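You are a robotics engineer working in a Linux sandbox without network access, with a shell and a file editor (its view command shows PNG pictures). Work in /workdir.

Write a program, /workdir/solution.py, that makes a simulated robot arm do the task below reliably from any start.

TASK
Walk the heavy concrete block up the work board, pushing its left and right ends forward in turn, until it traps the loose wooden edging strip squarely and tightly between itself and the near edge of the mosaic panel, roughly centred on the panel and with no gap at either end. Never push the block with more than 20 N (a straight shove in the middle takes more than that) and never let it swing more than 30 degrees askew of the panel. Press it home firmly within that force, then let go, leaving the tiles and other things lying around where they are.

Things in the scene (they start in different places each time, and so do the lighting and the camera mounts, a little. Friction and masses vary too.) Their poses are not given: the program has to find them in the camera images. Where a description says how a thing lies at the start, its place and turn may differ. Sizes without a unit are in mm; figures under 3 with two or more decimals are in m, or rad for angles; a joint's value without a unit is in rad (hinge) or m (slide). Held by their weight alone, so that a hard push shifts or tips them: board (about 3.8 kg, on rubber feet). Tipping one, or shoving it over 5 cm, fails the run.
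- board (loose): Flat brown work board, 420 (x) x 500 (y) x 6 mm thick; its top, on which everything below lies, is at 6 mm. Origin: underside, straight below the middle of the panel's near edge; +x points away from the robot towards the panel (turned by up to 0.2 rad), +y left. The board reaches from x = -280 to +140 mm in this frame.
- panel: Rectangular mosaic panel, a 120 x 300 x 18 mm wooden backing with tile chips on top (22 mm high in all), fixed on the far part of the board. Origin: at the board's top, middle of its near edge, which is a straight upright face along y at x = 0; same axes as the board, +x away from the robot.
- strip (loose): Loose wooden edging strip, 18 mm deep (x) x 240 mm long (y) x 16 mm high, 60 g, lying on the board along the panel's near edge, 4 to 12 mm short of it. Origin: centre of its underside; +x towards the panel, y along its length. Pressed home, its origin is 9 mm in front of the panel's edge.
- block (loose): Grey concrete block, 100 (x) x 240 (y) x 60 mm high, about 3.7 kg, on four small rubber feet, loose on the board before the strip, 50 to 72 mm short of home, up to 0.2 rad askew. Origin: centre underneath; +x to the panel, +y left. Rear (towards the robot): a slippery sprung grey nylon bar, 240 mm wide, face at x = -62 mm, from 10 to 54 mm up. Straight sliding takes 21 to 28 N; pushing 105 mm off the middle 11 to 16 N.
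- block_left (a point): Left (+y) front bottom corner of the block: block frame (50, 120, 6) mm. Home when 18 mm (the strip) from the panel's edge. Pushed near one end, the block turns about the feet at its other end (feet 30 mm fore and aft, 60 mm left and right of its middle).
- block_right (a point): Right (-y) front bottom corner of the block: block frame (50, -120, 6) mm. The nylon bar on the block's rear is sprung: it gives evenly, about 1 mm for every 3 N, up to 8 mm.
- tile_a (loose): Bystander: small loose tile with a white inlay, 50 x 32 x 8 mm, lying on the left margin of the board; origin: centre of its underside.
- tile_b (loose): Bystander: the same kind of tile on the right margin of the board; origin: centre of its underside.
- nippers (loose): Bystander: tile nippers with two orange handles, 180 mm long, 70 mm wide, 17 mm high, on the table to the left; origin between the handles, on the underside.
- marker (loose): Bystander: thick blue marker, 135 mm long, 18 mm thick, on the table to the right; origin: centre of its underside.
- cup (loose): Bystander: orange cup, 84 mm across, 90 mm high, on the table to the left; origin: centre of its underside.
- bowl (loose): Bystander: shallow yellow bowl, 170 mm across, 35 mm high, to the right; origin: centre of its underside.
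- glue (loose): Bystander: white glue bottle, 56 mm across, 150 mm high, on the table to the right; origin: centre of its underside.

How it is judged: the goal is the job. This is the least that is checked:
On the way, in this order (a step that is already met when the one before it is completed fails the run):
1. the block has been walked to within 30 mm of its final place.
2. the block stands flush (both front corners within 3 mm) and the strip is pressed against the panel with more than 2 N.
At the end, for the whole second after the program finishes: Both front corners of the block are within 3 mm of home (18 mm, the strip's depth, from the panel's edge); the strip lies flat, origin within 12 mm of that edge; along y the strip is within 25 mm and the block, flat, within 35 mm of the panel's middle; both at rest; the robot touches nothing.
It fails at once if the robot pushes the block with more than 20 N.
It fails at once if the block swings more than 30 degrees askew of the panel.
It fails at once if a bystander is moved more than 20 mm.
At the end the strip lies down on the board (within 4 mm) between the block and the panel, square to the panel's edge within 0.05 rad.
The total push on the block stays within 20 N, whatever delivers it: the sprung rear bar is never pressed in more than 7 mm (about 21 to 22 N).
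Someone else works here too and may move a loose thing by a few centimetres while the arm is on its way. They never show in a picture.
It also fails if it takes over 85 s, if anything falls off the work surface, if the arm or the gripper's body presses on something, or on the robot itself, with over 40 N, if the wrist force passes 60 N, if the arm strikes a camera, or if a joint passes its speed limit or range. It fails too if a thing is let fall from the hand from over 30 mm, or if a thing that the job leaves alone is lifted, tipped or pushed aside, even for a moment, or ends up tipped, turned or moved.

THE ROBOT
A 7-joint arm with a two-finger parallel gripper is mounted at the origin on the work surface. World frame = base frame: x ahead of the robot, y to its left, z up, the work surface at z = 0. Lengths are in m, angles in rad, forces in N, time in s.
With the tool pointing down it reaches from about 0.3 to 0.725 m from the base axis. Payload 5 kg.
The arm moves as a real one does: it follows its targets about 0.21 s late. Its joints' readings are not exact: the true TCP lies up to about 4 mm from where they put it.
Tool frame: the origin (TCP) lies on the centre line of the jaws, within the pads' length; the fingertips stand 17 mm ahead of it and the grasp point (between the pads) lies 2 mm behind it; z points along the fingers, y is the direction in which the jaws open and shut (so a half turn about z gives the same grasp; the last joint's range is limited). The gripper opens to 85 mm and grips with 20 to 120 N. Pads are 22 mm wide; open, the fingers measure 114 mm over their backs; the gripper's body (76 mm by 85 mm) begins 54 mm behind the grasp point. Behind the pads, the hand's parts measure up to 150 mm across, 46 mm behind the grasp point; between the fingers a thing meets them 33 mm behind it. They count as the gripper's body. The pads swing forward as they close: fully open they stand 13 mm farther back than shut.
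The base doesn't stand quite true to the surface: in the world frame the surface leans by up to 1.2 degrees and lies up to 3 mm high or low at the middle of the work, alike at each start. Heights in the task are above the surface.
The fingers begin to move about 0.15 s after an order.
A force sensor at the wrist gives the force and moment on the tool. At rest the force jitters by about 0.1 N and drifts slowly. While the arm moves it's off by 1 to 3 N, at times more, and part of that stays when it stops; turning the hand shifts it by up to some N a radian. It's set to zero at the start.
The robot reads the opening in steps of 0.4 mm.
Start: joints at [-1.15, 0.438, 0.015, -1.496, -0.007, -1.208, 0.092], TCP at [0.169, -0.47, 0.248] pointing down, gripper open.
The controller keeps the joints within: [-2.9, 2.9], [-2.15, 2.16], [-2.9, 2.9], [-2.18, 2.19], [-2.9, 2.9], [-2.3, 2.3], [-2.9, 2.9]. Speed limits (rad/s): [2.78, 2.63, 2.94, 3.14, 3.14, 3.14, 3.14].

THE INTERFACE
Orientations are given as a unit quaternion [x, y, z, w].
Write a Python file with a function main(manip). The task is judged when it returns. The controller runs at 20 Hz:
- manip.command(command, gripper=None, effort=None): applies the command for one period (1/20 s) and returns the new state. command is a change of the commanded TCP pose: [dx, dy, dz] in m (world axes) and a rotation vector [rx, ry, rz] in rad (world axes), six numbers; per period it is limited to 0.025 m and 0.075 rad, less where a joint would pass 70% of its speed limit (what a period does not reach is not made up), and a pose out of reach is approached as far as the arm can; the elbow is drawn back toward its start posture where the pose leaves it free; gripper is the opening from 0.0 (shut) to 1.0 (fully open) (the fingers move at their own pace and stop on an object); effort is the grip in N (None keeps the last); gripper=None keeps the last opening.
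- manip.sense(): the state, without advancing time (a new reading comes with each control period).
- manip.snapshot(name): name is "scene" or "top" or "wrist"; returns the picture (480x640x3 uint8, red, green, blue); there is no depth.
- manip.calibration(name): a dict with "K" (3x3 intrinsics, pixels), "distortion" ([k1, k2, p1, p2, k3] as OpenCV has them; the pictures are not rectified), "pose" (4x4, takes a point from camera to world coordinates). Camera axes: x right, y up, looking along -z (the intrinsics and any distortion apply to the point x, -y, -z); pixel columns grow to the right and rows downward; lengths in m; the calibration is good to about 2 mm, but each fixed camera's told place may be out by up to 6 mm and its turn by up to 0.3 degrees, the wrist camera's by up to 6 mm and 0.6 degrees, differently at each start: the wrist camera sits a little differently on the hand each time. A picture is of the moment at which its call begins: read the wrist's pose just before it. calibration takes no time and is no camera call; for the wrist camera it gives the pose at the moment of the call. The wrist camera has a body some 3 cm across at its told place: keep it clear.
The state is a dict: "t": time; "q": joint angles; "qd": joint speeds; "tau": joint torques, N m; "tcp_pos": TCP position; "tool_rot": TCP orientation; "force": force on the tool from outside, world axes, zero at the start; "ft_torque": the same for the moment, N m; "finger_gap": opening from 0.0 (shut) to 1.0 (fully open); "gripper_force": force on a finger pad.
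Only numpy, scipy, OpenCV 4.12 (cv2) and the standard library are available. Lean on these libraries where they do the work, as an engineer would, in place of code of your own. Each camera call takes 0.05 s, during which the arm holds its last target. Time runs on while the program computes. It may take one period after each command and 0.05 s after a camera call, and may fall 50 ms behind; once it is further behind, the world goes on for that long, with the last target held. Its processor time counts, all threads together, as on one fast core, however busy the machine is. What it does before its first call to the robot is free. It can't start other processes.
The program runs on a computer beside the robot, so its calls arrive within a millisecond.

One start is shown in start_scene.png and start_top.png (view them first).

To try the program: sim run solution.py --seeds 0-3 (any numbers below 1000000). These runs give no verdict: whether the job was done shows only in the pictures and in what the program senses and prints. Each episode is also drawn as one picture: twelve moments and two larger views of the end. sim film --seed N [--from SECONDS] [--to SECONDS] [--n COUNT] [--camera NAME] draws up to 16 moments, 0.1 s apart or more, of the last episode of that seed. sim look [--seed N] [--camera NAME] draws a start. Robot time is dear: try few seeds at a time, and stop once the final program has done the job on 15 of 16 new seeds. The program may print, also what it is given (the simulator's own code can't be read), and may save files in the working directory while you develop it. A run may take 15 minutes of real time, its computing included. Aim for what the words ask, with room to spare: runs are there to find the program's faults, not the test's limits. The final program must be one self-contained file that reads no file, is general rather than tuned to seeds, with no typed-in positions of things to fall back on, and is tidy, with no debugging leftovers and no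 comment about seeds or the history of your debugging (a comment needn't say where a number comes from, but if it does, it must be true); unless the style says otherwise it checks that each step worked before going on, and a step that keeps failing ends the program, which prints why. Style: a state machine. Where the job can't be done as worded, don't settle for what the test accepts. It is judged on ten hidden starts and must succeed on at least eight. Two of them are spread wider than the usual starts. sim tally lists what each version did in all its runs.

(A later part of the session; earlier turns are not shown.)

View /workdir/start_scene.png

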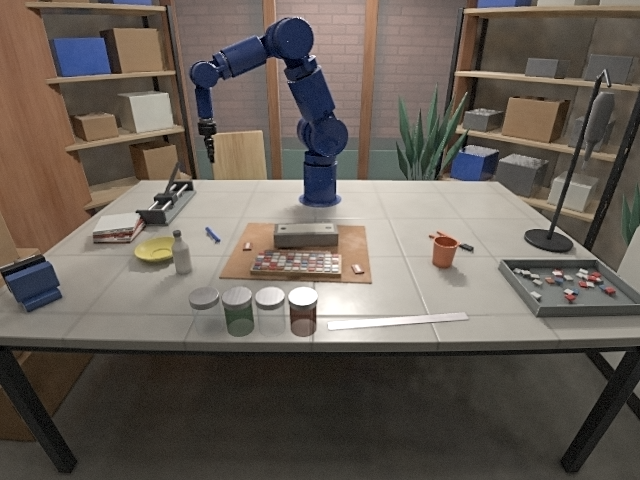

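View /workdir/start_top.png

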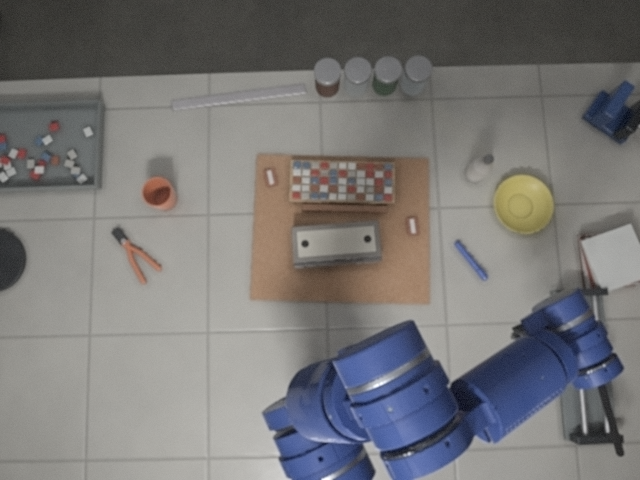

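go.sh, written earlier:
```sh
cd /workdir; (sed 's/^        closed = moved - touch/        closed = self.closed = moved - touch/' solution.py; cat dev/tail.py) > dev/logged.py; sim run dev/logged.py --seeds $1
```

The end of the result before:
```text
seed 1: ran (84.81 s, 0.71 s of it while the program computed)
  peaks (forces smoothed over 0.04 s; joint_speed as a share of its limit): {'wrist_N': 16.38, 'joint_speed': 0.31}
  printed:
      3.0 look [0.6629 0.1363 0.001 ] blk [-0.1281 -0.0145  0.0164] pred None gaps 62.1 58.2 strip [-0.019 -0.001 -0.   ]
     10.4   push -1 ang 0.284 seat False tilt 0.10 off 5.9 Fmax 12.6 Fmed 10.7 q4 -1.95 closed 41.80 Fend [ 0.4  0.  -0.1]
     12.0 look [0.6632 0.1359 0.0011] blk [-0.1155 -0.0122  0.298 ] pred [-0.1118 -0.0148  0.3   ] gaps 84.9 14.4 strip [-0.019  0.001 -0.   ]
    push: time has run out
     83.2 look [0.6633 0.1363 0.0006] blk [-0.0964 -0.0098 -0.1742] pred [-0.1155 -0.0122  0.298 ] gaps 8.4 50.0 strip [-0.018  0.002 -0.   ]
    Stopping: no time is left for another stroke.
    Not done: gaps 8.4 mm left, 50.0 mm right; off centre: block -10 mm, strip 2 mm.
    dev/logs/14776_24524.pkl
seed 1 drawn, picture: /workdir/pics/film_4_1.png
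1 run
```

```bash
cd /workdir/dev; cat > pl.py <<'E'
import pickle,sys,numpy as np
from plot import plot
log,pics=pickle.load(open(sys.argv[1],'rb'));a,b=map(float,sys.argv[2:4])
log=[l for l in log if a<l[2]['t']<b];t=np.array([l[2]['t'] for l in log])
P=np.array([l[2]['tcp_pos'] for l in log])
plot(t,[('F',[list(-l[3])+[np.linalg.norm(l[3])] for l in log]),('lag',np.clip([l[1]-l[2]['tcp_pos'] for l in log],-.005,.005)*1e3),('x cmd/meas',np.c_[[l[1][0] for l in log],P[:,0]]*1e3),('v',np.clip(np.gradient(P,axis=0)*2e4,-30,30))],'p.png')
E
python3 pl.py logs/14776_24524.pkl 4 30
```

View /workdir/dev/p.png

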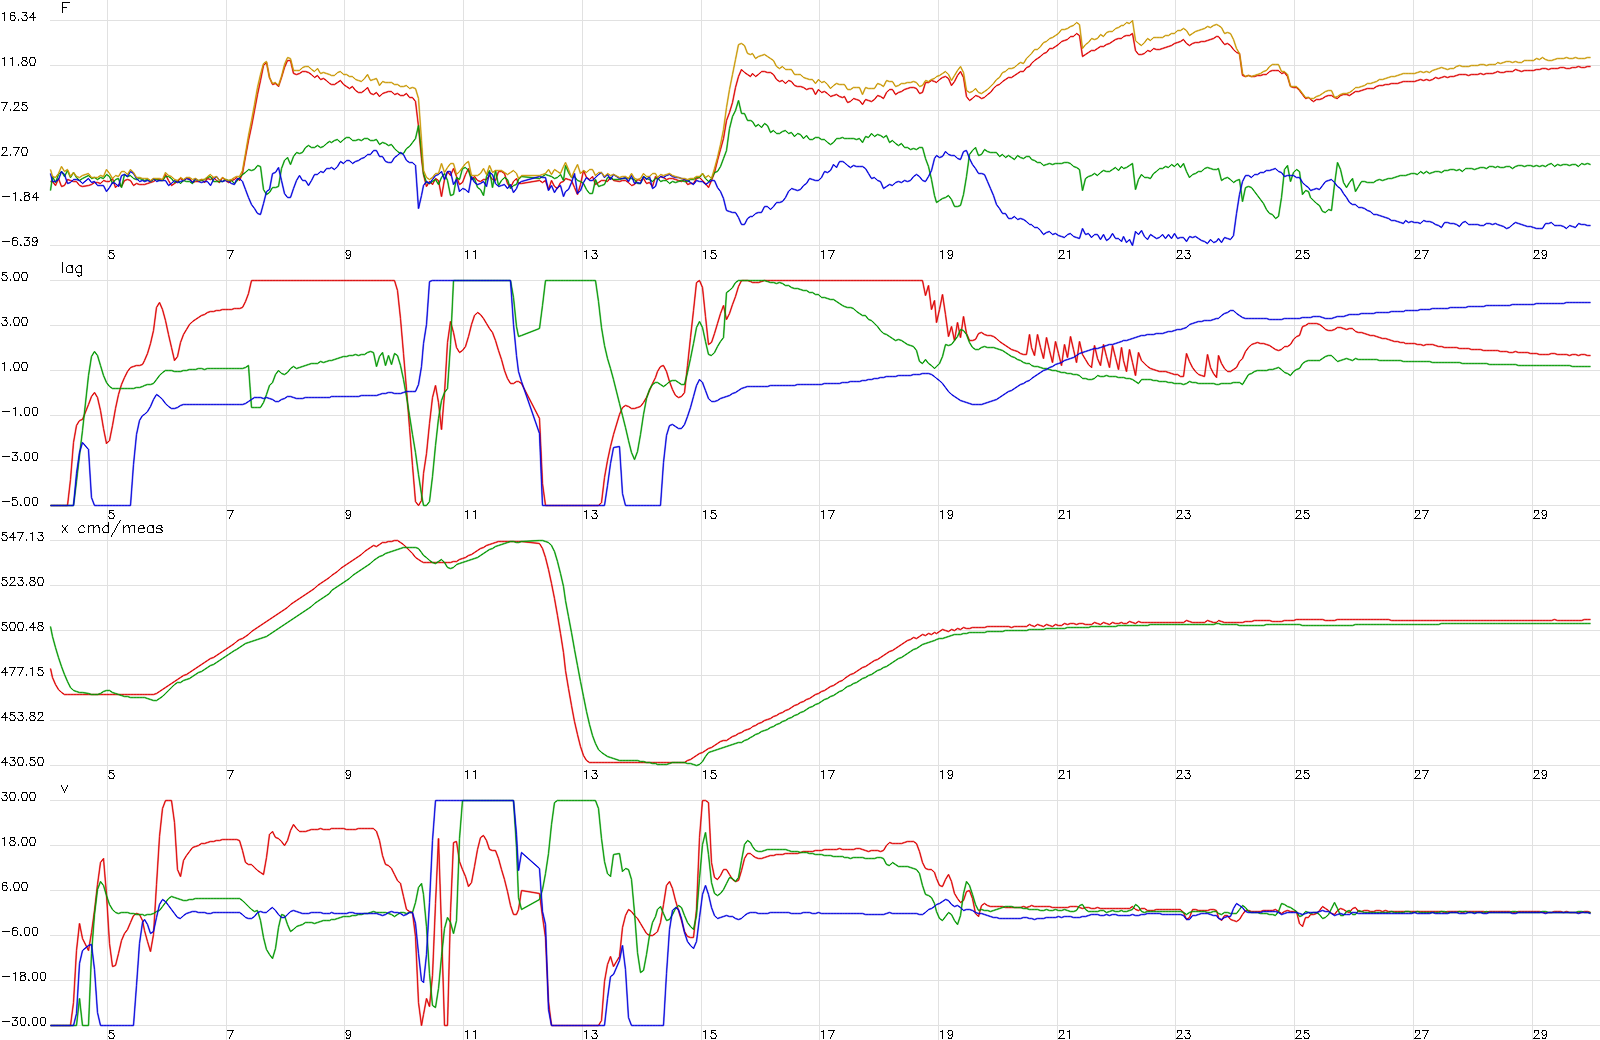

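```bash
cd /workdir/dev; python3 - <<'E'
import pickle,sys,numpy as np
from plot import plot
log,pics=pickle.load(open('logs/14776_24524.pkl','rb'))
log=[l for l in log if 17<l[2]['t']<81];t=np.array([l[2]['t'] for l in log])
Q=np.array([l[2]['q'] for l in log]);Q=Q-Q[60]
plot(t,[('F',[list(-l[3])+[np.linalg.norm(l[3])] for l in log]),('lag',np.clip([l[1]-l[2]['tcp_pos'] for l in log],-.005,.005)*1e3),('q 1 2 4 6 3',np.clip(Q[:,[0,1,3,5,2]]*1e3,-30,30)),('tau',np.array([l[2]['tau'] for l in log])[:,[0,1,3,5]]-np.array(log[60][2]['tau'])[[0,1,3,5]])],'p.png')
E
```

View /workdir/dev/p.png

View /workdir/pics/film_4_1.png

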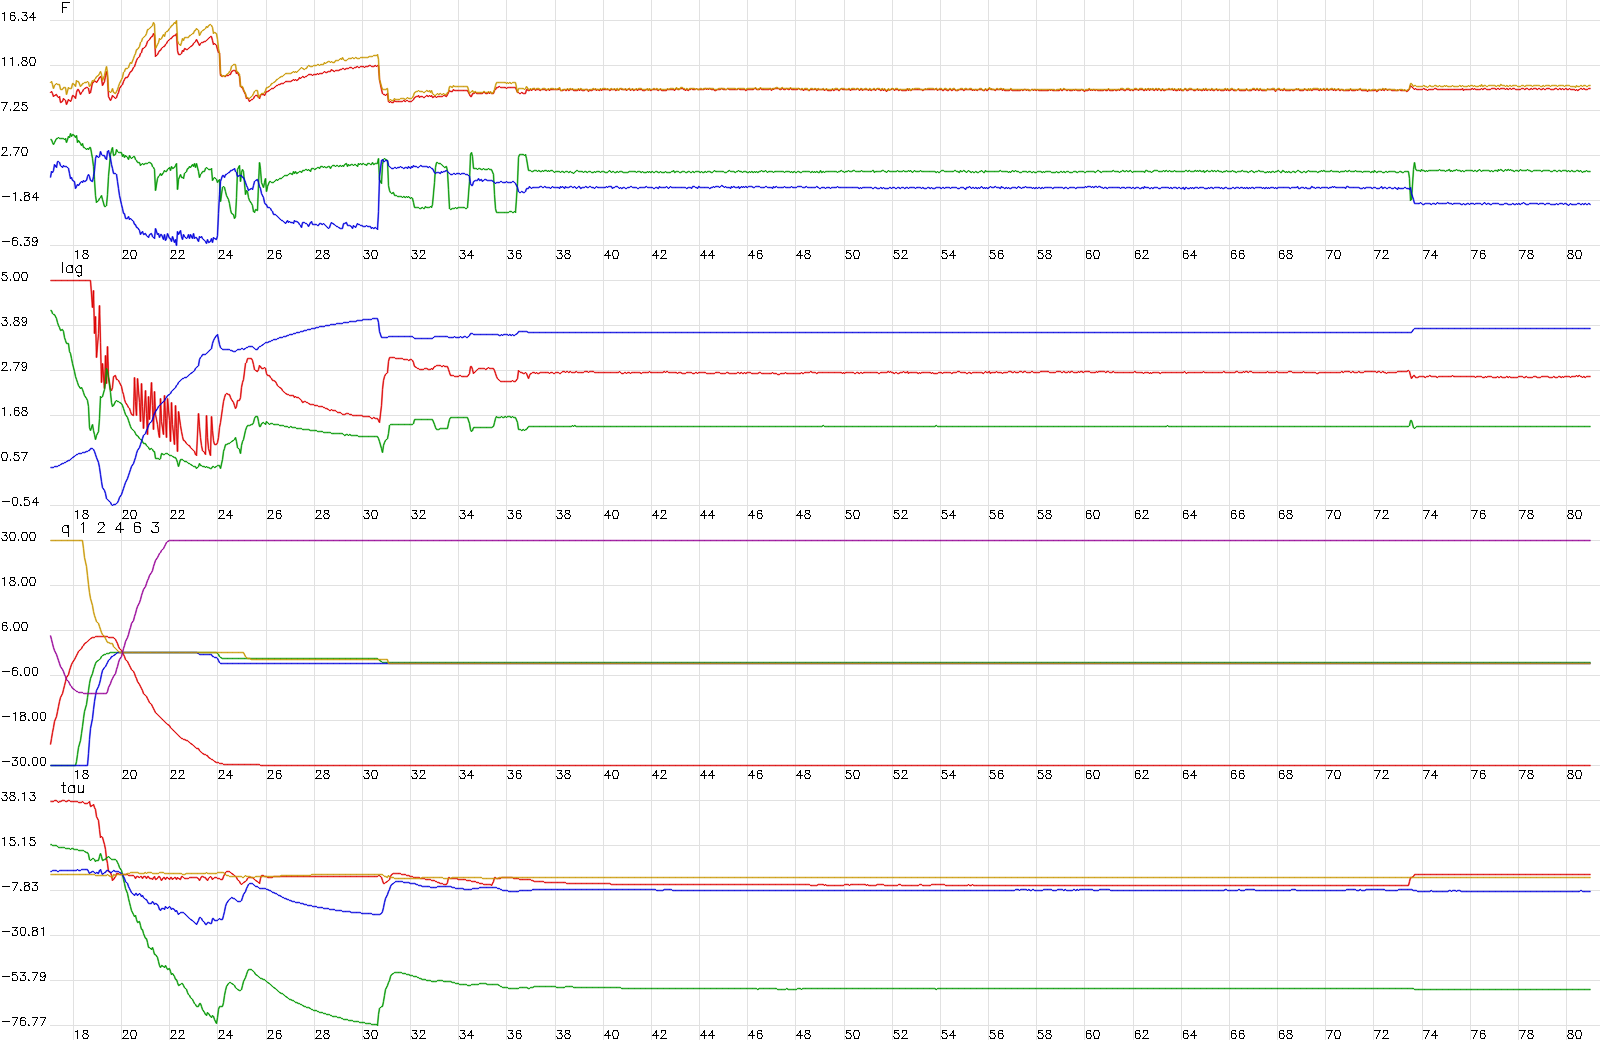

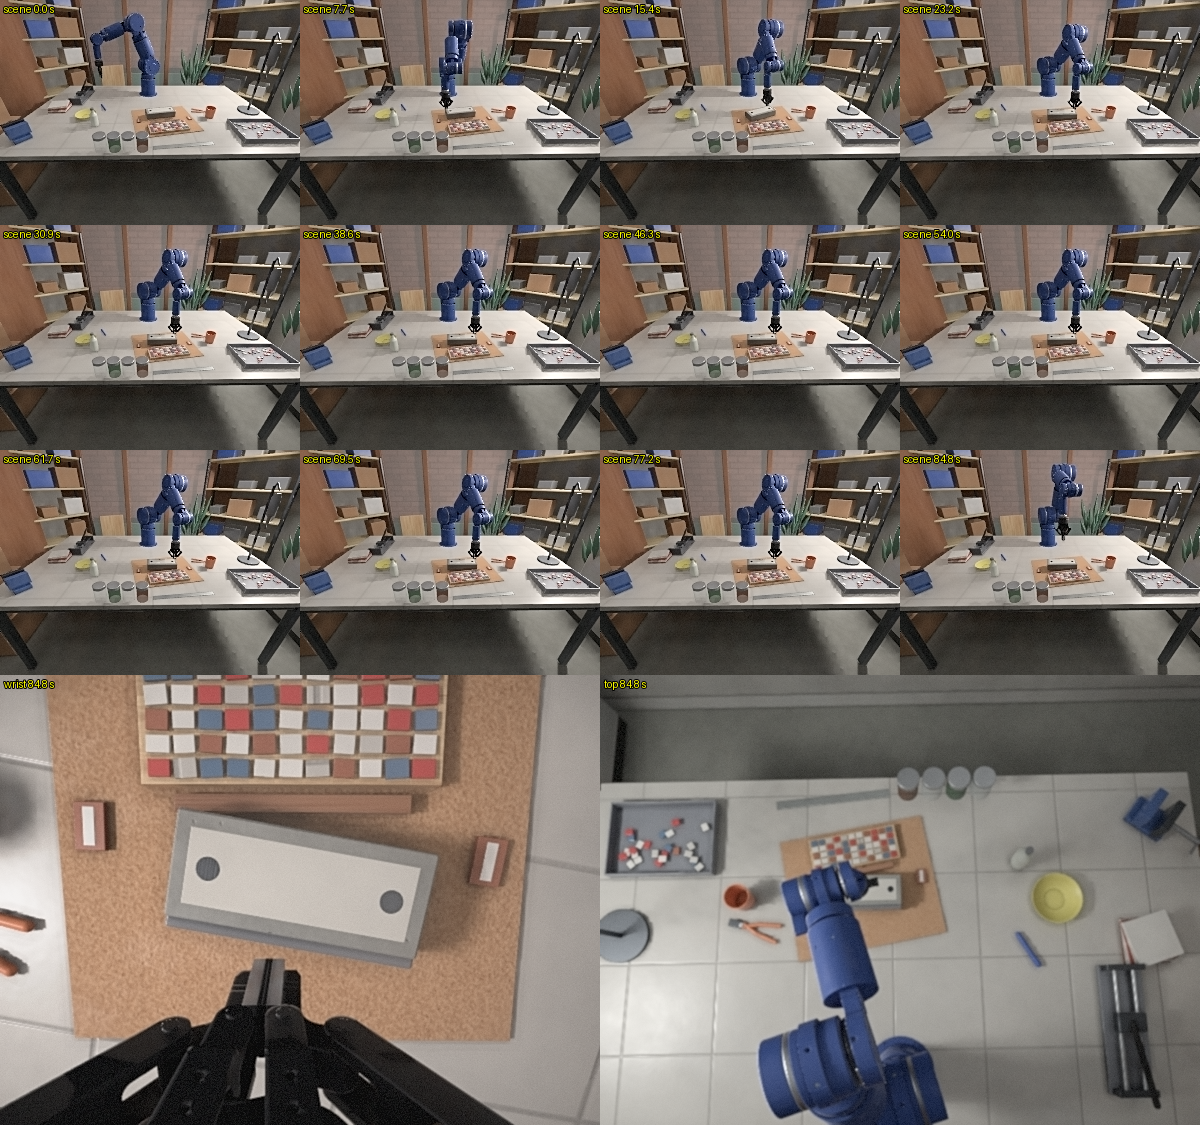

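```bash
cd /workdir; python3 - <<'E'
s=open('solution.py').read()
a=s.index("        travel, swung, touch, held");b=s.index("        if problem:\n")
s=s[:a]+'''        travel, swung, rise, touch, held, problem = -stroke.standoff, 0.0, 0.0, None, False, None
        on_its_way = deque([0.0], maxlen=4)
        while True:
            axis = stroke.place(swung)[:3, 0]
            force, squeeze = np.linalg.norm(arm.force), -(arm.force @ axis) / BAR_STIFFNESS
            moved = travel - arm.lag @ axis - squeeze
            if touch is None and force > TOUCH_FORCE:
                touch = moved
            closed = 0.0 if touch is None else moved - touch
            ahead = closed + sum(on_its_way)
            sliding = closed > 0.001 and ahead < stroke.lever * stroke.free_angle - SLOW_ZONE
            if touch is None and moved > 0.015:
                problem = "the bar was not where it was seen"
            elif closed > stroke.lever * stroke.free_angle + 0.015:
                problem = "the block met no resistance at home"
            elif arm.state["t"] > STOP_TIME:
                problem = "time has run out"
            held = force > PRESS_FORCE - 1.2
            if problem or held or (not stroke.seats and ahead > stroke.lever * stroke.angle):
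                break
            room = (PRESS_FORCE - force) / (800 if sliding else 2000) - sum(on_its_way)
            advance = np.clip(0.5 * room, SLOW_PUSH * PERIOD, min(FAST_PUSH * PERIOD, on_its_way[-1] + 0.0002))
            on_its_way.append(advance)
            travel += advance
            if not sliding and travel > 0:
                rise += 0.2 * advance
            if touch is not None:
                rise = np.clip(rise + 0.4e-3 * PERIOD * (arm.force[2] + 1.0), -0.003, 0.012)
                swung = max(swung, min(ahead / stroke.lever, stroke.free_angle) if closed > 0.001 else 0)
            arm.step(*stroke.hand(travel, swung, stroke.height + rise))

        arm.move(stroke.hand(travel - squeeze - STANDOFF - 0.003, swung, stroke.height + rise), speed=0.1, guarded=False)
'''+s[b:]
s=s.replace("FAST_PUSH, SLOW_ZONE = 0.020, 0.006","FAST_PUSH, SLOW_PUSH, SLOW_ZONE = 0.022, 0.003, 0.005")
s=s.replace("PIVOT_X, PIVOT_Y = 0.010, 0.057","PIVOT_X, PIVOT_Y = 0.005, 0.050").replace("(0.038, 0.030)","(0.036, 0.027)")
s=s.replace("4.0, 17.5, 10.0","4.0, 17.0, 10.0")
s=s.replace("self.offset, self.standoff = offset, standoff","self.offset, self.standoff = offset, standoff\n        self.push_y = PUSH_Y\n        self.lever = self.push_y + PIVOT_Y")
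s=s.replace("travel - LEVER * swung","travel - self.lever * swung").replace("(x, self.side * PUSH_Y, height","(x, self.side * self.push_y, height").replace("closed < LEVER","closed < stroke.lever")
open('solution.py','w').write(s)
t=open('dev/tail.py').read()
t=t.replace("            if n=='push':","""            if n=='look' and cur[1:] and abs(job.block[2]-cur[1][2])>.02:
                a,b=cur[1],job.block;M=(flat_frame(a)-flat_frame(b));print('        pivot',1e3*np.linalg.solve(M[:2,:2],-M[:2,3]).round(4))
            if n=='look':cur[1:]=[job.block]
            if n=='push':""").replace("ang {s.angle:.3f}","y {s.push_y:.3f} ang {s.angle:.3f}")
open('dev/tail.py','w').write(t)
E
(sed 's/^        closed = moved - touch/        closed = self.closed = moved - touch/; s/self.push_y = PUSH_Y/self.push_y = next(YS)/; s/^BLIND_GAP = 0.008/YS=itertools.cycle([.07,.07,.05,.05,.109,.109,.109,.109]);BLIND_GAP = 0.003/' solution.py; cat dev/tail.py) > dev/logged.py; sim run dev/logged.py --seeds 1; cd dev; python3 pl.py logs/$(ls -t logs|head -1) 4 85
```

View /workdir/dev/p.png

```text
seed 1: ran (29.77 s, 0.87 s of it while the program computed)
  peaks (forces smoothed over 0.04 s; joint_speed as a share of its limit): {'wrist_N': 16.77, 'joint_speed': 0.26}
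  printed:
      3.0 look [0.6629 0.1363 0.001 ] blk [-0.1281 -0.0145  0.0164] pred None gaps 62.1 58.2 strip [-0.019 -0.001 -0.   ]
    push: the block jammed short of home
     10.0 look [0.6631 0.1362 0.0012] blk [-0.1273 -0.0144  0.0261] pred [-0.1097 -0.0126  0.3879] gaps 62.4 56.1 strip [-0.019 -0.002 -0.   ]
    push: the block jammed short of home
     16.3 look [0.6632 0.1364 0.0006] blk [-0.1276 -0.0144  0.0261] pred [-0.1094 -0.0125  0.3851] gaps 62.7 56.5 strip [-0.019 -0.001 -0.   ]
    push: the block jammed short of home
     22.8 look [0.6629 0.1366 0.0005] blk [-0.1273 -0.0146  0.0264] pred [-0.1096 -0.0125  0.3875] gaps 62.5 56.2 strip [-0.019  0.002 -0.   ]
    push: the block jammed short of home
    Stopping: the steps keep failing.
    dev/logs/14776_24697.pkl
seed 1 drawn, picture: /workdir/pics/film_5_1.png
1 run
```

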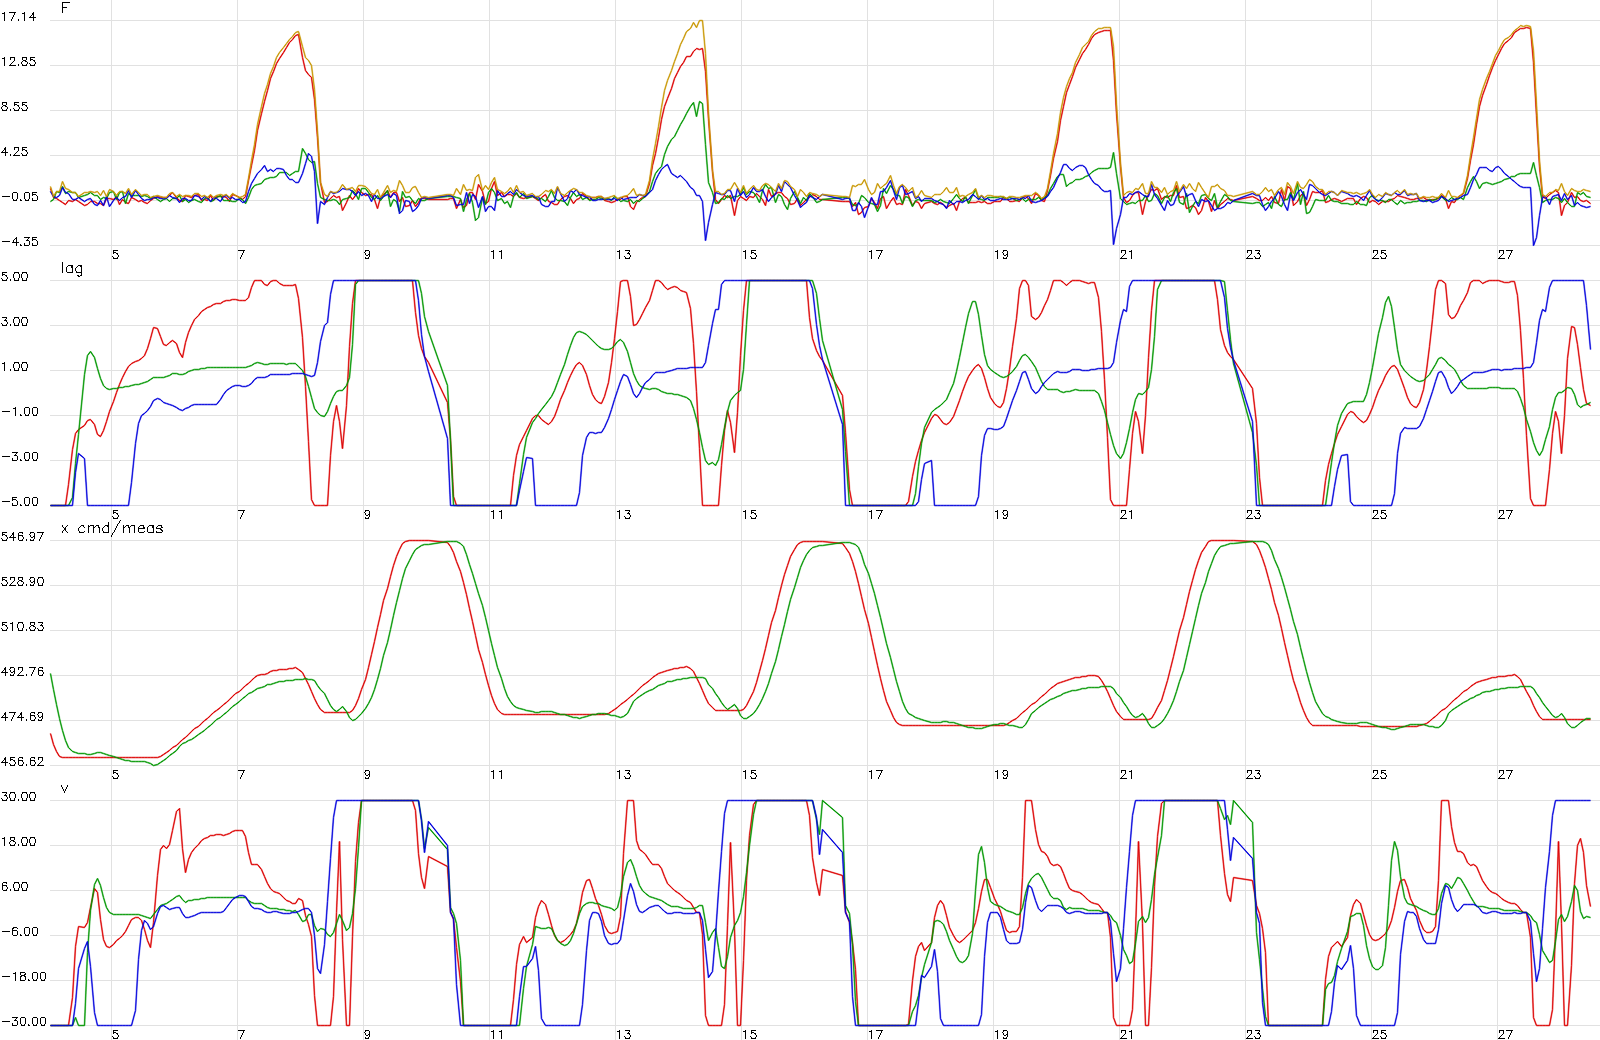

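```bash
cd /workdir; python3 - <<'E'
import pickle,numpy as np
log,pics=pickle.load(open('dev/logs/14776_24697.pkl','rb'))
ax=np.array([np.cos(.197),np.sin(.197),0])
for a,b in((13.3,14.25),(19.6,20.8),(26.2,27.4)):
    L=[l for l in log if a<l[2]['t']<b and -l[3]@ax>2];x=np.array([l[2]['tcp_pos']@ax for l in L])*1e3;F=np.array([-l[3]@ax for l in L])
    print(np.polyfit(x,F,1)[0],np.round(x-F/3-(x-F/3)[0],2))
s=open('solution.py').read()
s=s.replace('''            if not sliding and travel > 0:
                rise += 0.2 * advance
''','')
s=s.replace('''        x = BAR_X - overhang + self.offset + travel - self.lever * swung
''','''        depth = travel - self.lever * swung
        # Going in slightly outwards and upwards, the nose's friction on the bar helps the turn.
        nose = (BAR_X - overhang + self.offset + depth, self.side * (self.push_y + 0.3 * depth),
                (height or self.height) + 0.15 * depth)
''').replace("hand_pose(self.place(swung), (x, self.side * self.push_y, height or self.height),\n                         self.tilt,","hand_pose(self.place(swung), nose, self.tilt,")
s=s.replace("PUSH_Y = 0.109","PUSH_Y = 0.107").replace("0.005, 0.050","0.003, 0.045").replace("(0.036, 0.027)","(0.036, 0.028)")
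open('solution.py','w').write(s)
E
bash dev/go.sh 1; cd dev; python3 pl.py logs/$(ls -t logs|head -1) 4 85
```

View /workdir/dev/p.png

```text
2.5261755231730385 [0.   0.24 0.4  0.47 0.53 0.69 0.69 0.67 0.72 0.77 0.82 0.79 0.91 0.85]
2.549710020179466 [0.   0.09 0.16 0.17 0.34 0.44 0.51 0.58 0.57 0.58 0.65 0.74 0.77 0.7
 0.7  0.73 0.82 0.78]
2.579530800152729 [0.   0.06 0.18 0.23 0.28 0.4  0.42 0.5  0.53 0.56 0.64 0.64 0.66 0.7
 0.72 0.71 0.74 0.74]
seed 1: ran (62.43 s, 1.23 s of it while the program computed)
  peaks (forces smoothed over 0.04 s; joint_speed as a share of its limit): {'wrist_N': 17.54, 'joint_speed': 0.31}
  printed:
      3.0 look [0.6629 0.1363 0.001 ] blk [-0.1281 -0.0145  0.0164] pred None gaps 62.1 58.2 strip [-0.019 -0.001 -0.   ]
     10.1   push -1 y 0.107 ang 0.284 seat False tilt 0.10 off 6.0 Fmax 12.3 Fmed 10.7 q4 -1.96 closed 38.98 Fend [0.2 0.1 0.1]
     11.7 look [0.6633 0.136  0.0009] blk [-0.1157 -0.0117  0.2941] pred [-0.1154 -0.0133  0.3   ] gaps 84.6 15.0 strip [-0.019 -0.002 -0.   ]
            pivot [-2.9 46. ]
     20.6   push +1 y 0.107 ang 0.513 seat True tilt 0.10 off 2.6 Fmax 17.6 Fmed 10.0 q4 -1.93 closed 82.31 Fend [ 0.3 -0.8 -0.3]
     22.2 look [0.6634 0.1363 0.0009] blk [-0.094  -0.0109 -0.2318] pred [-0.0929 -0.0094 -0.2192] gaps -0.2 54.9 strip [-0.009 -0.004 -0.   ]
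            pivot [  0.3 -41.7]
     29.7   push -1 y 0.107 ang 0.329 seat True tilt 0.10 off 6.5 Fmax 16.8 Fmed 10.6 q4 -1.86 closed 50.24 Fend [ 0.1  0.6 -0.2]
     31.3 look [0.6633 0.1363 0.0004] blk [-0.0791 -0.0117  0.103 ] pred [-0.0794 -0.0129  0.0968] gaps 23.7 -0.9 strip [-0.01  -0.004 -0.   ]
            pivot [-0.3 44.6]
     37.4   push +1 y 0.107 ang 0.143 seat True tilt 0.10 off 3.5 Fmax 17.2 Fmed 10.6 q4 -1.75 closed 23.52 Fend [ 0.2  0.3 -0.4]
     38.9 look [0.6634 0.1364 0.0005] blk [-0.0731 -0.0113 -0.0446] pred [-0.0727 -0.0111 -0.0398] gaps -0.2 10.5 strip [-0.01  -0.003 -0.   ]
            pivot [  2.1 -41.1]
     44.6   push -1 y 0.107 ang 0.063 seat True tilt 0.10 off 5.6 Fmax 16.7 Fmed 11.3 q4 -1.74 closed 10.84 Fend [ 0.6  0.2 -0.3]
     48.5   push +1 y 0.107 ang 0.027 seat True tilt 0.10 off 3.6 Fmax 16.7 Fmed 13.5 q4 -1.68 closed 5.57 Fend [-0.2  0.  -0.1]
     52.2   push -1 y 0.107 ang 0.012 seat True tilt 0.10 off 5.8 Fmax 16.6 Fmed 13.2 q4 -1.74 closed 2.78 Fend [ 0.1 -0.1 -0.3]
     55.7   push +1 y 0.107 ang 0.006 seat True tilt 0.10 off 4.1 Fmax 16.7 Fmed 14.4 q4 -1.67 closed 1.65 Fend [-0.1  0.3 -0.4]
     59.2   push -1 y 0.107 ang 0.003 seat True tilt 0.10 off 5.8 Fmax 16.4 Fmed 14.5 q4 -1.73 closed 1.28 Fend [-0.6  0.1 -0.6]
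     60.8 look [0.6634 0.1364 0.0003] blk [-0.0679 -0.0109  0.0017] pred [-0.0681 -0.0114  0.0008] gaps 0.1 -0.3 strip [-0.007  0.    -0.   ]
            pivot [ -9.2 111.8]
    Done: gaps 0.1 mm left, -0.3 mm right; off centre: block -11 mm, strip 0 mm.
    dev/logs/14776_24767.pkl
seed 1 drawn, picture: /workdir/pics/film_6_1.png
1 run
```

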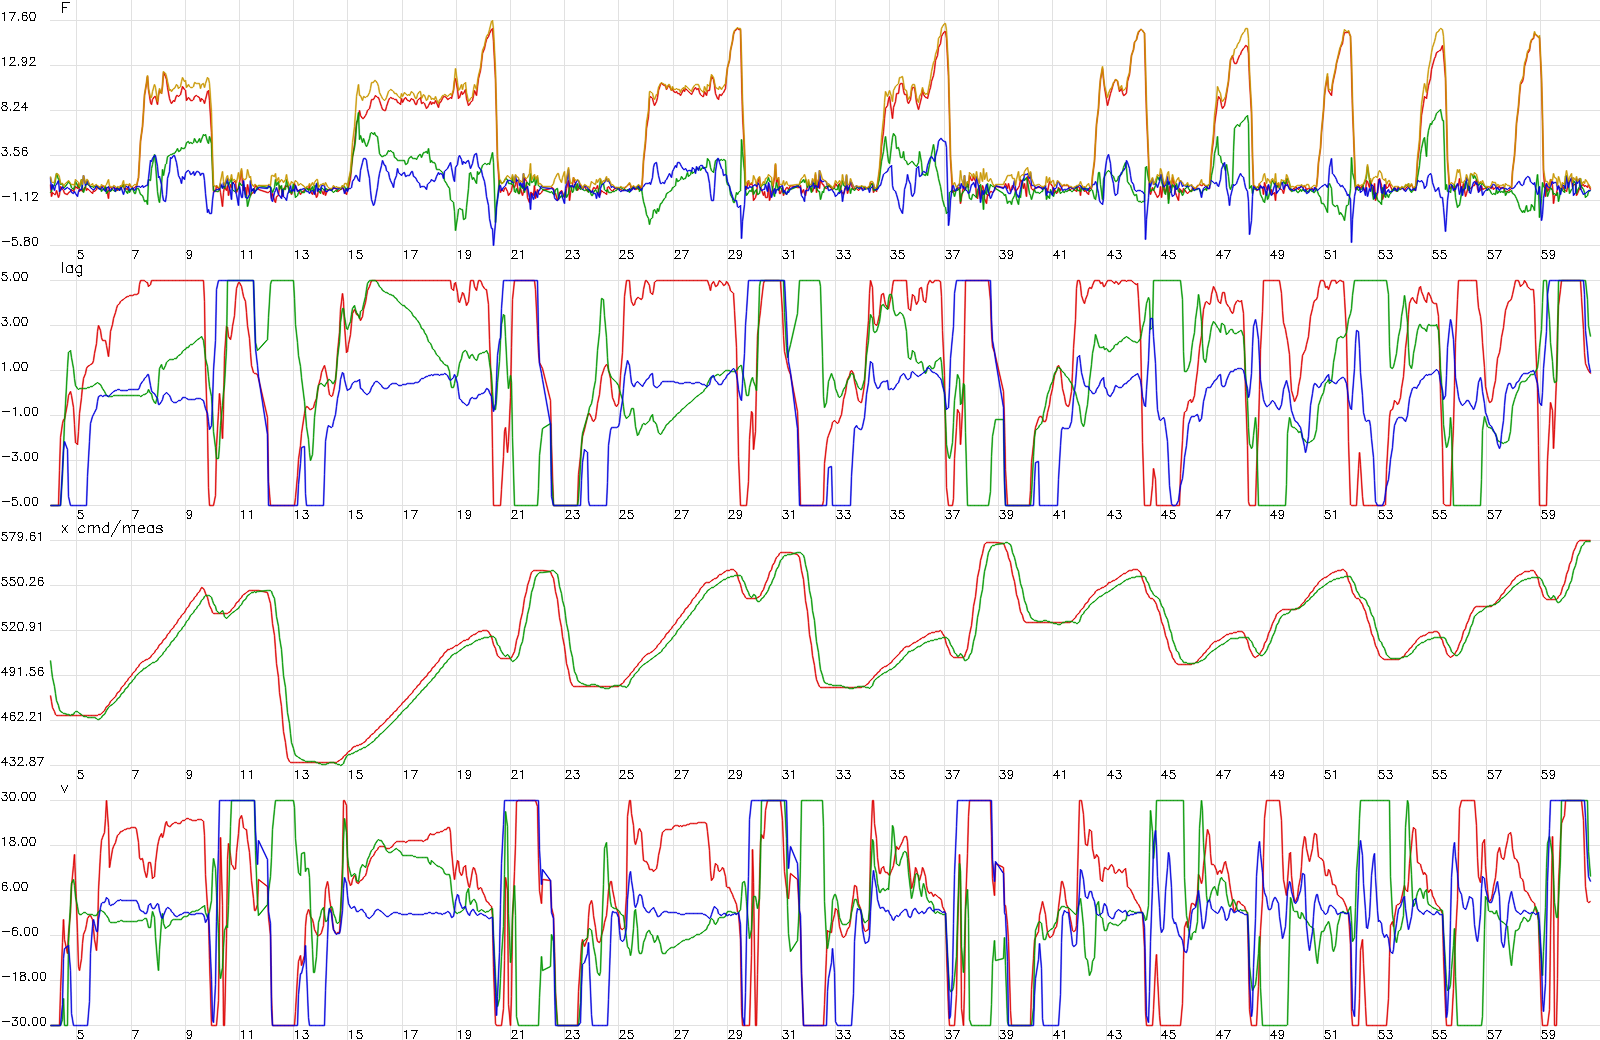

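```bash
cd /workdir; python3 - <<'E'
s=open('solution.py').read()
s=s.replace("BAR_STIFFNESS = 3000.0","BAR_STIFFNESS = 2550.0                  # N/m, bar and hand in series")
s=s.replace("0.003, 0.045","0.0, 0.044").replace("BLIND_GAP = 0.008","BLIND_GAP = 0.015")
s=s.replace("TOUCH_FORCE, PRESS_FORCE, BUMP_FORCE = 4.0, 17.0, 10.0","TOUCH_FORCE, BUMP_FORCE = 4.0, 10.0\nPRESS_FORCE = (17.0, 18.2)              # for a block that slides easily; for one that does not")
s=s.replace("self.failures = 0\n\n    def run","self.press_force = PRESS_FORCE[1]\n        self.failures = 0\n\n    def run")
s=s.replace("force > PRESS_FORCE - 1.2","force > self.press_force - 1.2").replace("(PRESS_FORCE - force)","(self.press_force - force)")
s=s.replace("on_its_way = deque([0.0], maxlen=4)","on_its_way, drag = deque([0.0], maxlen=4), []")
s=s.replace("            on_its_way.append(advance)\n","            on_its_way.append(advance)\n            if sliding:\n                drag.append(force)\n")
s=s.replace("        self.failures = 0\n        if not held","        self.failures = 0\n        if len(drag) > 10:\n            self.press_force = np.clip(np.median(drag) + 5.5, *PRESS_FORCE)\n        if not held")
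s=s.replace("-0.003, 0.012)","-0.003, 0.042 - stroke.height)").replace("swung, stroke.height + rise), speed=0.1","swung, stroke.height + rise + 0.005), speed=0.1")
s=s.replace("widest_gap(pose) < 3 * BLIND_GAP","widest_gap(pose) < 2 * BLIND_GAP")
s=s.replace("        closed = moved - touch\n","        closed = moved - touch\n")
open('solution.py','w').write(s)
t=open('dev/tail.py').read()
t=t.replace("Fend {np.round(log[-1][3],1)}","rise {1e3*job.rise:.1f}")
open('dev/tail.py','w').write(t)
E
sed -i 's/closed = self.closed = moved - touch/self.rise=rise; closed = self.closed = moved - touch/' dev/go.sh; bash dev/go.sh 16;bash dev/go.sh 18; bash dev/go.sh 19
```

```text
seed 16: ran (59.6 s, 1.05 s of it while the program computed)
  peaks (forces smoothed over 0.04 s; joint_speed as a share of its limit): {'wrist_N': 17.6, 'joint_speed': 0.33}
  printed:
      2.8 look [0.5437 0.0955 0.0051] blk [-0.1392  0.0099  0.0756] pred None gaps 80.4 62.3 strip [-0.017 -0.008  0.02 ]
     10.3   push +1 y 0.107 ang 0.376 seat False tilt 0.04 off 5.2 Fmax 12.5 Fmed 9.3 q4 -2.14 closed 53.62 rise -0.4
     11.9 look [0.5441 0.0951 0.0049] blk [-0.1232  0.0062 -0.2905] pred [-0.1229  0.008  -0.3   ] gaps 23.0 91.7 strip [-0.017 -0.004  0.02 ]
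            pivot [ -5.2 -44.6]
     21.0   push -1 y 0.107 ang 0.565 seat True tilt -0.17 off 7.8 Fmax 16.6 Fmed 9.4 q4 -2.07 closed 85.79 rise -0.4
     22.5 look [0.5442 0.0949 0.0048] blk [-0.0972  0.0092  0.2674] pred [-0.0987  0.0061  0.2748] gaps 62.7 -0.7 strip [-0.01  -0.009 -0.   ]
            pivot [-5.9 47.1]
     30.1   push +1 y 0.107 ang 0.377 seat True tilt 0.10 off 3.8 Fmax 17.8 Fmed 9.7 q4 -2.10 closed 59.96 rise -0.3
     31.7 look [0.5443 0.0954 0.0047] blk [-0.08    0.008  -0.1152] pred [-0.0808  0.0105 -0.1094] gaps -1.5 26.1 strip [-0.009 -0.004 -0.   ]
            pivot [ -6.5 -45. ]
     37.8   push -1 y 0.107 ang 0.158 seat True tilt 0.00 off 6.2 Fmax 16.3 Fmed 9.5 q4 -2.08 closed 24.50 rise -0.4
     42.0   push +1 y 0.107 ang 0.062 seat True tilt 0.10 off 4.0 Fmax 17.5 Fmed 10.0 q4 -1.91 closed 10.64 rise 0.1
     46.0   push -1 y 0.107 ang 0.028 seat True tilt 0.05 off 6.5 Fmax 17.1 Fmed 13.6 q4 -2.11 closed 4.98 rise 0.0
     49.5   push +1 y 0.107 ang 0.013 seat True tilt 0.10 off 4.8 Fmax 17.2 Fmed 14.4 q4 -1.88 closed 2.10 rise -0.0
     53.2   push -1 y 0.107 ang 0.006 seat True tilt 0.06 off 7.0 Fmax 16.8 Fmed 14.6 q4 -2.11 closed 1.18 rise 0.0
     56.5   push +1 y 0.107 ang 0.003 seat True tilt 0.10 off 5.0 Fmax 17.2 Fmed 14.9 q4 -1.88 closed 0.33 rise -0.1
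     58.0 look [0.5445 0.0955 0.0046] blk [-0.0678  0.0082 -0.0025] pred [-0.0681  0.0078 -0.0009] gaps -0.5 0.1 strip [-0.007 -0.004 -0.   ]
            pivot [ -7.7 108.1]
    Done: gaps -0.5 mm left, 0.1 mm right; off centre: block 8 mm, strip -4 mm.
    dev/logs/14780_24846.pkl
seed 16 drawn, picture: /workdir/pics/film_7_16.png
1 run
seed 18: ran (58.46 s, 1.01 s of it while the program computed)
  peaks (forces smoothed over 0.04 s; joint_speed as a share of its limit): {'wrist_N': 17.19, 'joint_speed': 0.3}
  printed:
      2.8 look [ 0.7028 -0.0345  0.0055] blk [-0.1298 -0.0114  0.0961] pred None gaps 73.6 50.5 strip [-0.015 -0.002 -0.   ]
      9.3   push +1 y 0.107 ang 0.246 seat False tilt 0.10 off 5.1 Fmax 9.9 Fmed 9.2 q4 -1.87 closed 33.77 rise -0.2
     10.9 look [ 0.7031 -0.0345  0.0053] blk [-0.1192 -0.0123 -0.1452] pred [-0.119  -0.0117 -0.15  ] gaps 34.3 69.1 strip [-0.015 -0.002 -0.   ]
            pivot [ -2.6 -44.4]
     19.1   push -1 y 0.107 ang 0.435 seat True tilt 0.10 off 7.6 Fmax 16.7 Fmed 9.3 q4 -1.86 closed 66.54 rise -0.8
     20.6 look [ 0.7031 -0.0349  0.0054] blk [-0.0996 -0.0089  0.2878] pred [-0.1002 -0.0109  0.2899] gaps 67.7 -0.4 strip [-0.009 -0.001 -0.   ]
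            pivot [-4.7 46. ]
     28.5   push +1 y 0.107 ang 0.407 seat True tilt 0.10 off 3.8 Fmax 17.5 Fmed 9.4 q4 -1.76 closed 62.73 rise -0.5
     30.1 look [ 0.7032 -0.0342  0.005 ] blk [-0.0816 -0.0086 -0.1233] pred [-0.0819 -0.0074 -0.1189] gaps -0.7 28.8 strip [-0.008  0.002 -0.   ]
            pivot [ -2.8 -43.9]
     36.5   push -1 y 0.107 ang 0.174 seat True tilt 0.10 off 7.3 Fmax 16.6 Fmed 9.3 q4 -1.75 closed 27.18 rise -0.0
     40.9   push +1 y 0.107 ang 0.074 seat True tilt 0.10 off 3.8 Fmax 17.0 Fmed 11.8 q4 -1.57 closed 12.07 rise 0.3
     45.0   push -1 y 0.107 ang 0.034 seat True tilt 0.10 off 8.1 Fmax 16.5 Fmed 12.9 q4 -1.70 closed 4.97 rise 0.3
     48.4   push +1 y 0.107 ang 0.016 seat True tilt 0.10 off 4.4 Fmax 17.1 Fmed 13.3 q4 -1.54 closed 2.52 rise 0.3
     52.0   push -1 y 0.107 ang 0.007 seat True tilt 0.10 off 7.5 Fmax 16.8 Fmed 14.1 q4 -1.68 closed 1.14 rise 0.0
     55.3   push +1 y 0.107 ang 0.003 seat True tilt 0.10 off 4.3 Fmax 16.5 Fmed 14.8 q4 -1.53 closed 0.71 rise 0.2
     56.9 look [ 0.7033 -0.034   0.0048] blk [-0.0677 -0.0091 -0.0006] pred [-0.0681 -0.0088 -0.0011] gaps -0.3 -0.2 strip [-0.007  0.005 -0.   ]
            pivot [ -2.3 113.4]
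    Done: gaps -0.3 mm left, -0.2 mm right; off centre: block -9 mm, strip 5 mm.
    dev/logs/14910_24893.pkl
seed 18 drawn, picture: /workdir/pics/film_8_18.png
1 run
seed 19: ran (58.48 s, 0.98 s of it while the program computed)
  peaks (forces smoothed over 0.04 s; joint_speed as a share of its limit): {'wrist_N': 17.57, 'joint_speed': 0.34}
  printed:
      2.8 look [0.5491 0.0727 0.0033] blk [-0.1335  0.0131 -0.0283] pred None gaps 62.2 68.9 strip [-0.018  0.005 -0.   ]
      9.4   push +1 y 0.107 ang 0.272 seat False tilt 0.10 off 1.0 Fmax 13.0 Fmed 9.8 q4 -2.09 closed 37.11 rise -0.0
     11.0 look [0.5493 0.0721 0.0041] blk [-0.1219  0.01   -0.283 ] pred [-0.1218  0.0111 -0.3   ] gaps 22.4 89.4 strip [-0.018  0.007 -0.   ]
            pivot [ -4.7 -47.2]
     19.9   push -1 y 0.107 ang 0.551 seat True tilt -0.20 off 4.1 Fmax 16.8 Fmed 10.0 q4 -2.07 closed 81.95 rise -0.7
     21.4 look [0.5498 0.072  0.0034] blk [-0.0972  0.0103  0.2673] pred [-0.098   0.0098  0.2677] gaps 62.7 -0.7 strip [-0.009  0.001 -0.   ]
            pivot [-0.8 45.3]
     28.8   push +1 y 0.107 ang 0.377 seat True tilt 0.10 off -1.6 Fmax 16.5 Fmed 9.6 q4 -2.07 closed 59.32 rise -0.7
     30.4 look [0.5497 0.0723 0.003 ] blk [-0.0808  0.0101 -0.1155] pred [-0.0808  0.0116 -0.1095] gaps -0.7 27.0 strip [-0.009  0.016 -0.   ]
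            pivot [ -3.7 -43. ]
     36.6   push -1 y 0.107 ang 0.163 seat True tilt -0.04 off 3.8 Fmax 16.5 Fmed 9.8 q4 -2.08 closed 24.26 rise -0.5
     40.9   push +1 y 0.107 ang 0.069 seat True tilt 0.10 off -0.8 Fmax 17.7 Fmed 11.0 q4 -1.88 closed 11.78 rise 0.5
     45.0   push -1 y 0.107 ang 0.032 seat True tilt 0.01 off 3.0 Fmax 16.6 Fmed 13.2 q4 -2.10 closed 5.12 rise -0.0
     48.4   push +1 y 0.107 ang 0.015 seat True tilt 0.10 off 0.1 Fmax 17.0 Fmed 14.1 q4 -1.86 closed 2.48 rise -0.1
     52.1   push -1 y 0.107 ang 0.007 seat True tilt 0.02 off 3.1 Fmax 16.6 Fmed 14.1 q4 -2.10 closed 1.08 rise -0.1
     55.4   push +1 y 0.107 ang 0.003 seat True tilt 0.10 off 0.4 Fmax 17.2 Fmed 15.4 q4 -1.85 closed 0.56 rise -0.1
     56.9 look [0.5498 0.0725 0.0027] blk [-0.068   0.009  -0.0029] pred [-0.0681  0.0099 -0.001 ] gaps -0.3 0.4 strip [-0.008  0.011 -0.   ]
            pivot [  3.  113.9]
    Done: gaps -0.3 mm left, 0.4 mm right; off centre: block 9 mm, strip 11 mm.
    dev/logs/14777_24939.pkl
seed 19 drawn, picture: /workdir/pics/film_9_19.png
1 run
```

```bash
cd /workdir/dev; cat > strips.py <<'E'
import sys,pickle;sys.path.insert(0,'..')
from solution import *
cols=[]
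for f in sys.argv[1:]:
    log,pics=pickle.load(open(f,'rb'));rows=[]
    for tag,n,d,board,block,t in pics:
        if tag!='look':continue
        P=Picture.__new__(Picture);P.__dict__=dict(d);P.image=np.float32(d['image'])
        B,p=find_panel_and_block(P,board);s=find_strip(P,B)
        X,Y=np.meshgrid(np.arange(.02,-.06,-.0006),np.arange(.18,-.18,-.0006),indexing='ij')
        im=np.uint8(P.sample(B,np.stack([X,Y,0*X+.016],-1))[0]).copy()
        c=carry(flat_frame(s),[(a*.009,b*.12,0) for a,b in((1,1),(1,-1),(-1,-1),(-1,1))])
        for q in c: cv2.circle(im,(int((.18-q[1])/.0006),int((.02-q[0])/.0006)),2,(0,255,0),-1)
        cv2.putText(im,'%.1f'%(s[1]*1e3),(0,15),0,.5,(0,0,0));rows.append(im)
    cols.append(np.vstack((rows+[rows[0]*0]*8)[:6]))
cols+=[cols[0]*0]*(-len(cols)%3)
cv2.imwrite('m.png',np.vstack([np.hstack(cols[k:k+3]) for k in range(0,len(cols),3)])[...,::-1])
E
python3 strips.py $(ls -t logs/*|head -3); cd ..; sim film --seed 19 --from 13 --to 20 --n 8 --camera wrist
```

View /workdir/dev/m.png

```text
picture: /workdir/pics/part_0_19.png
```

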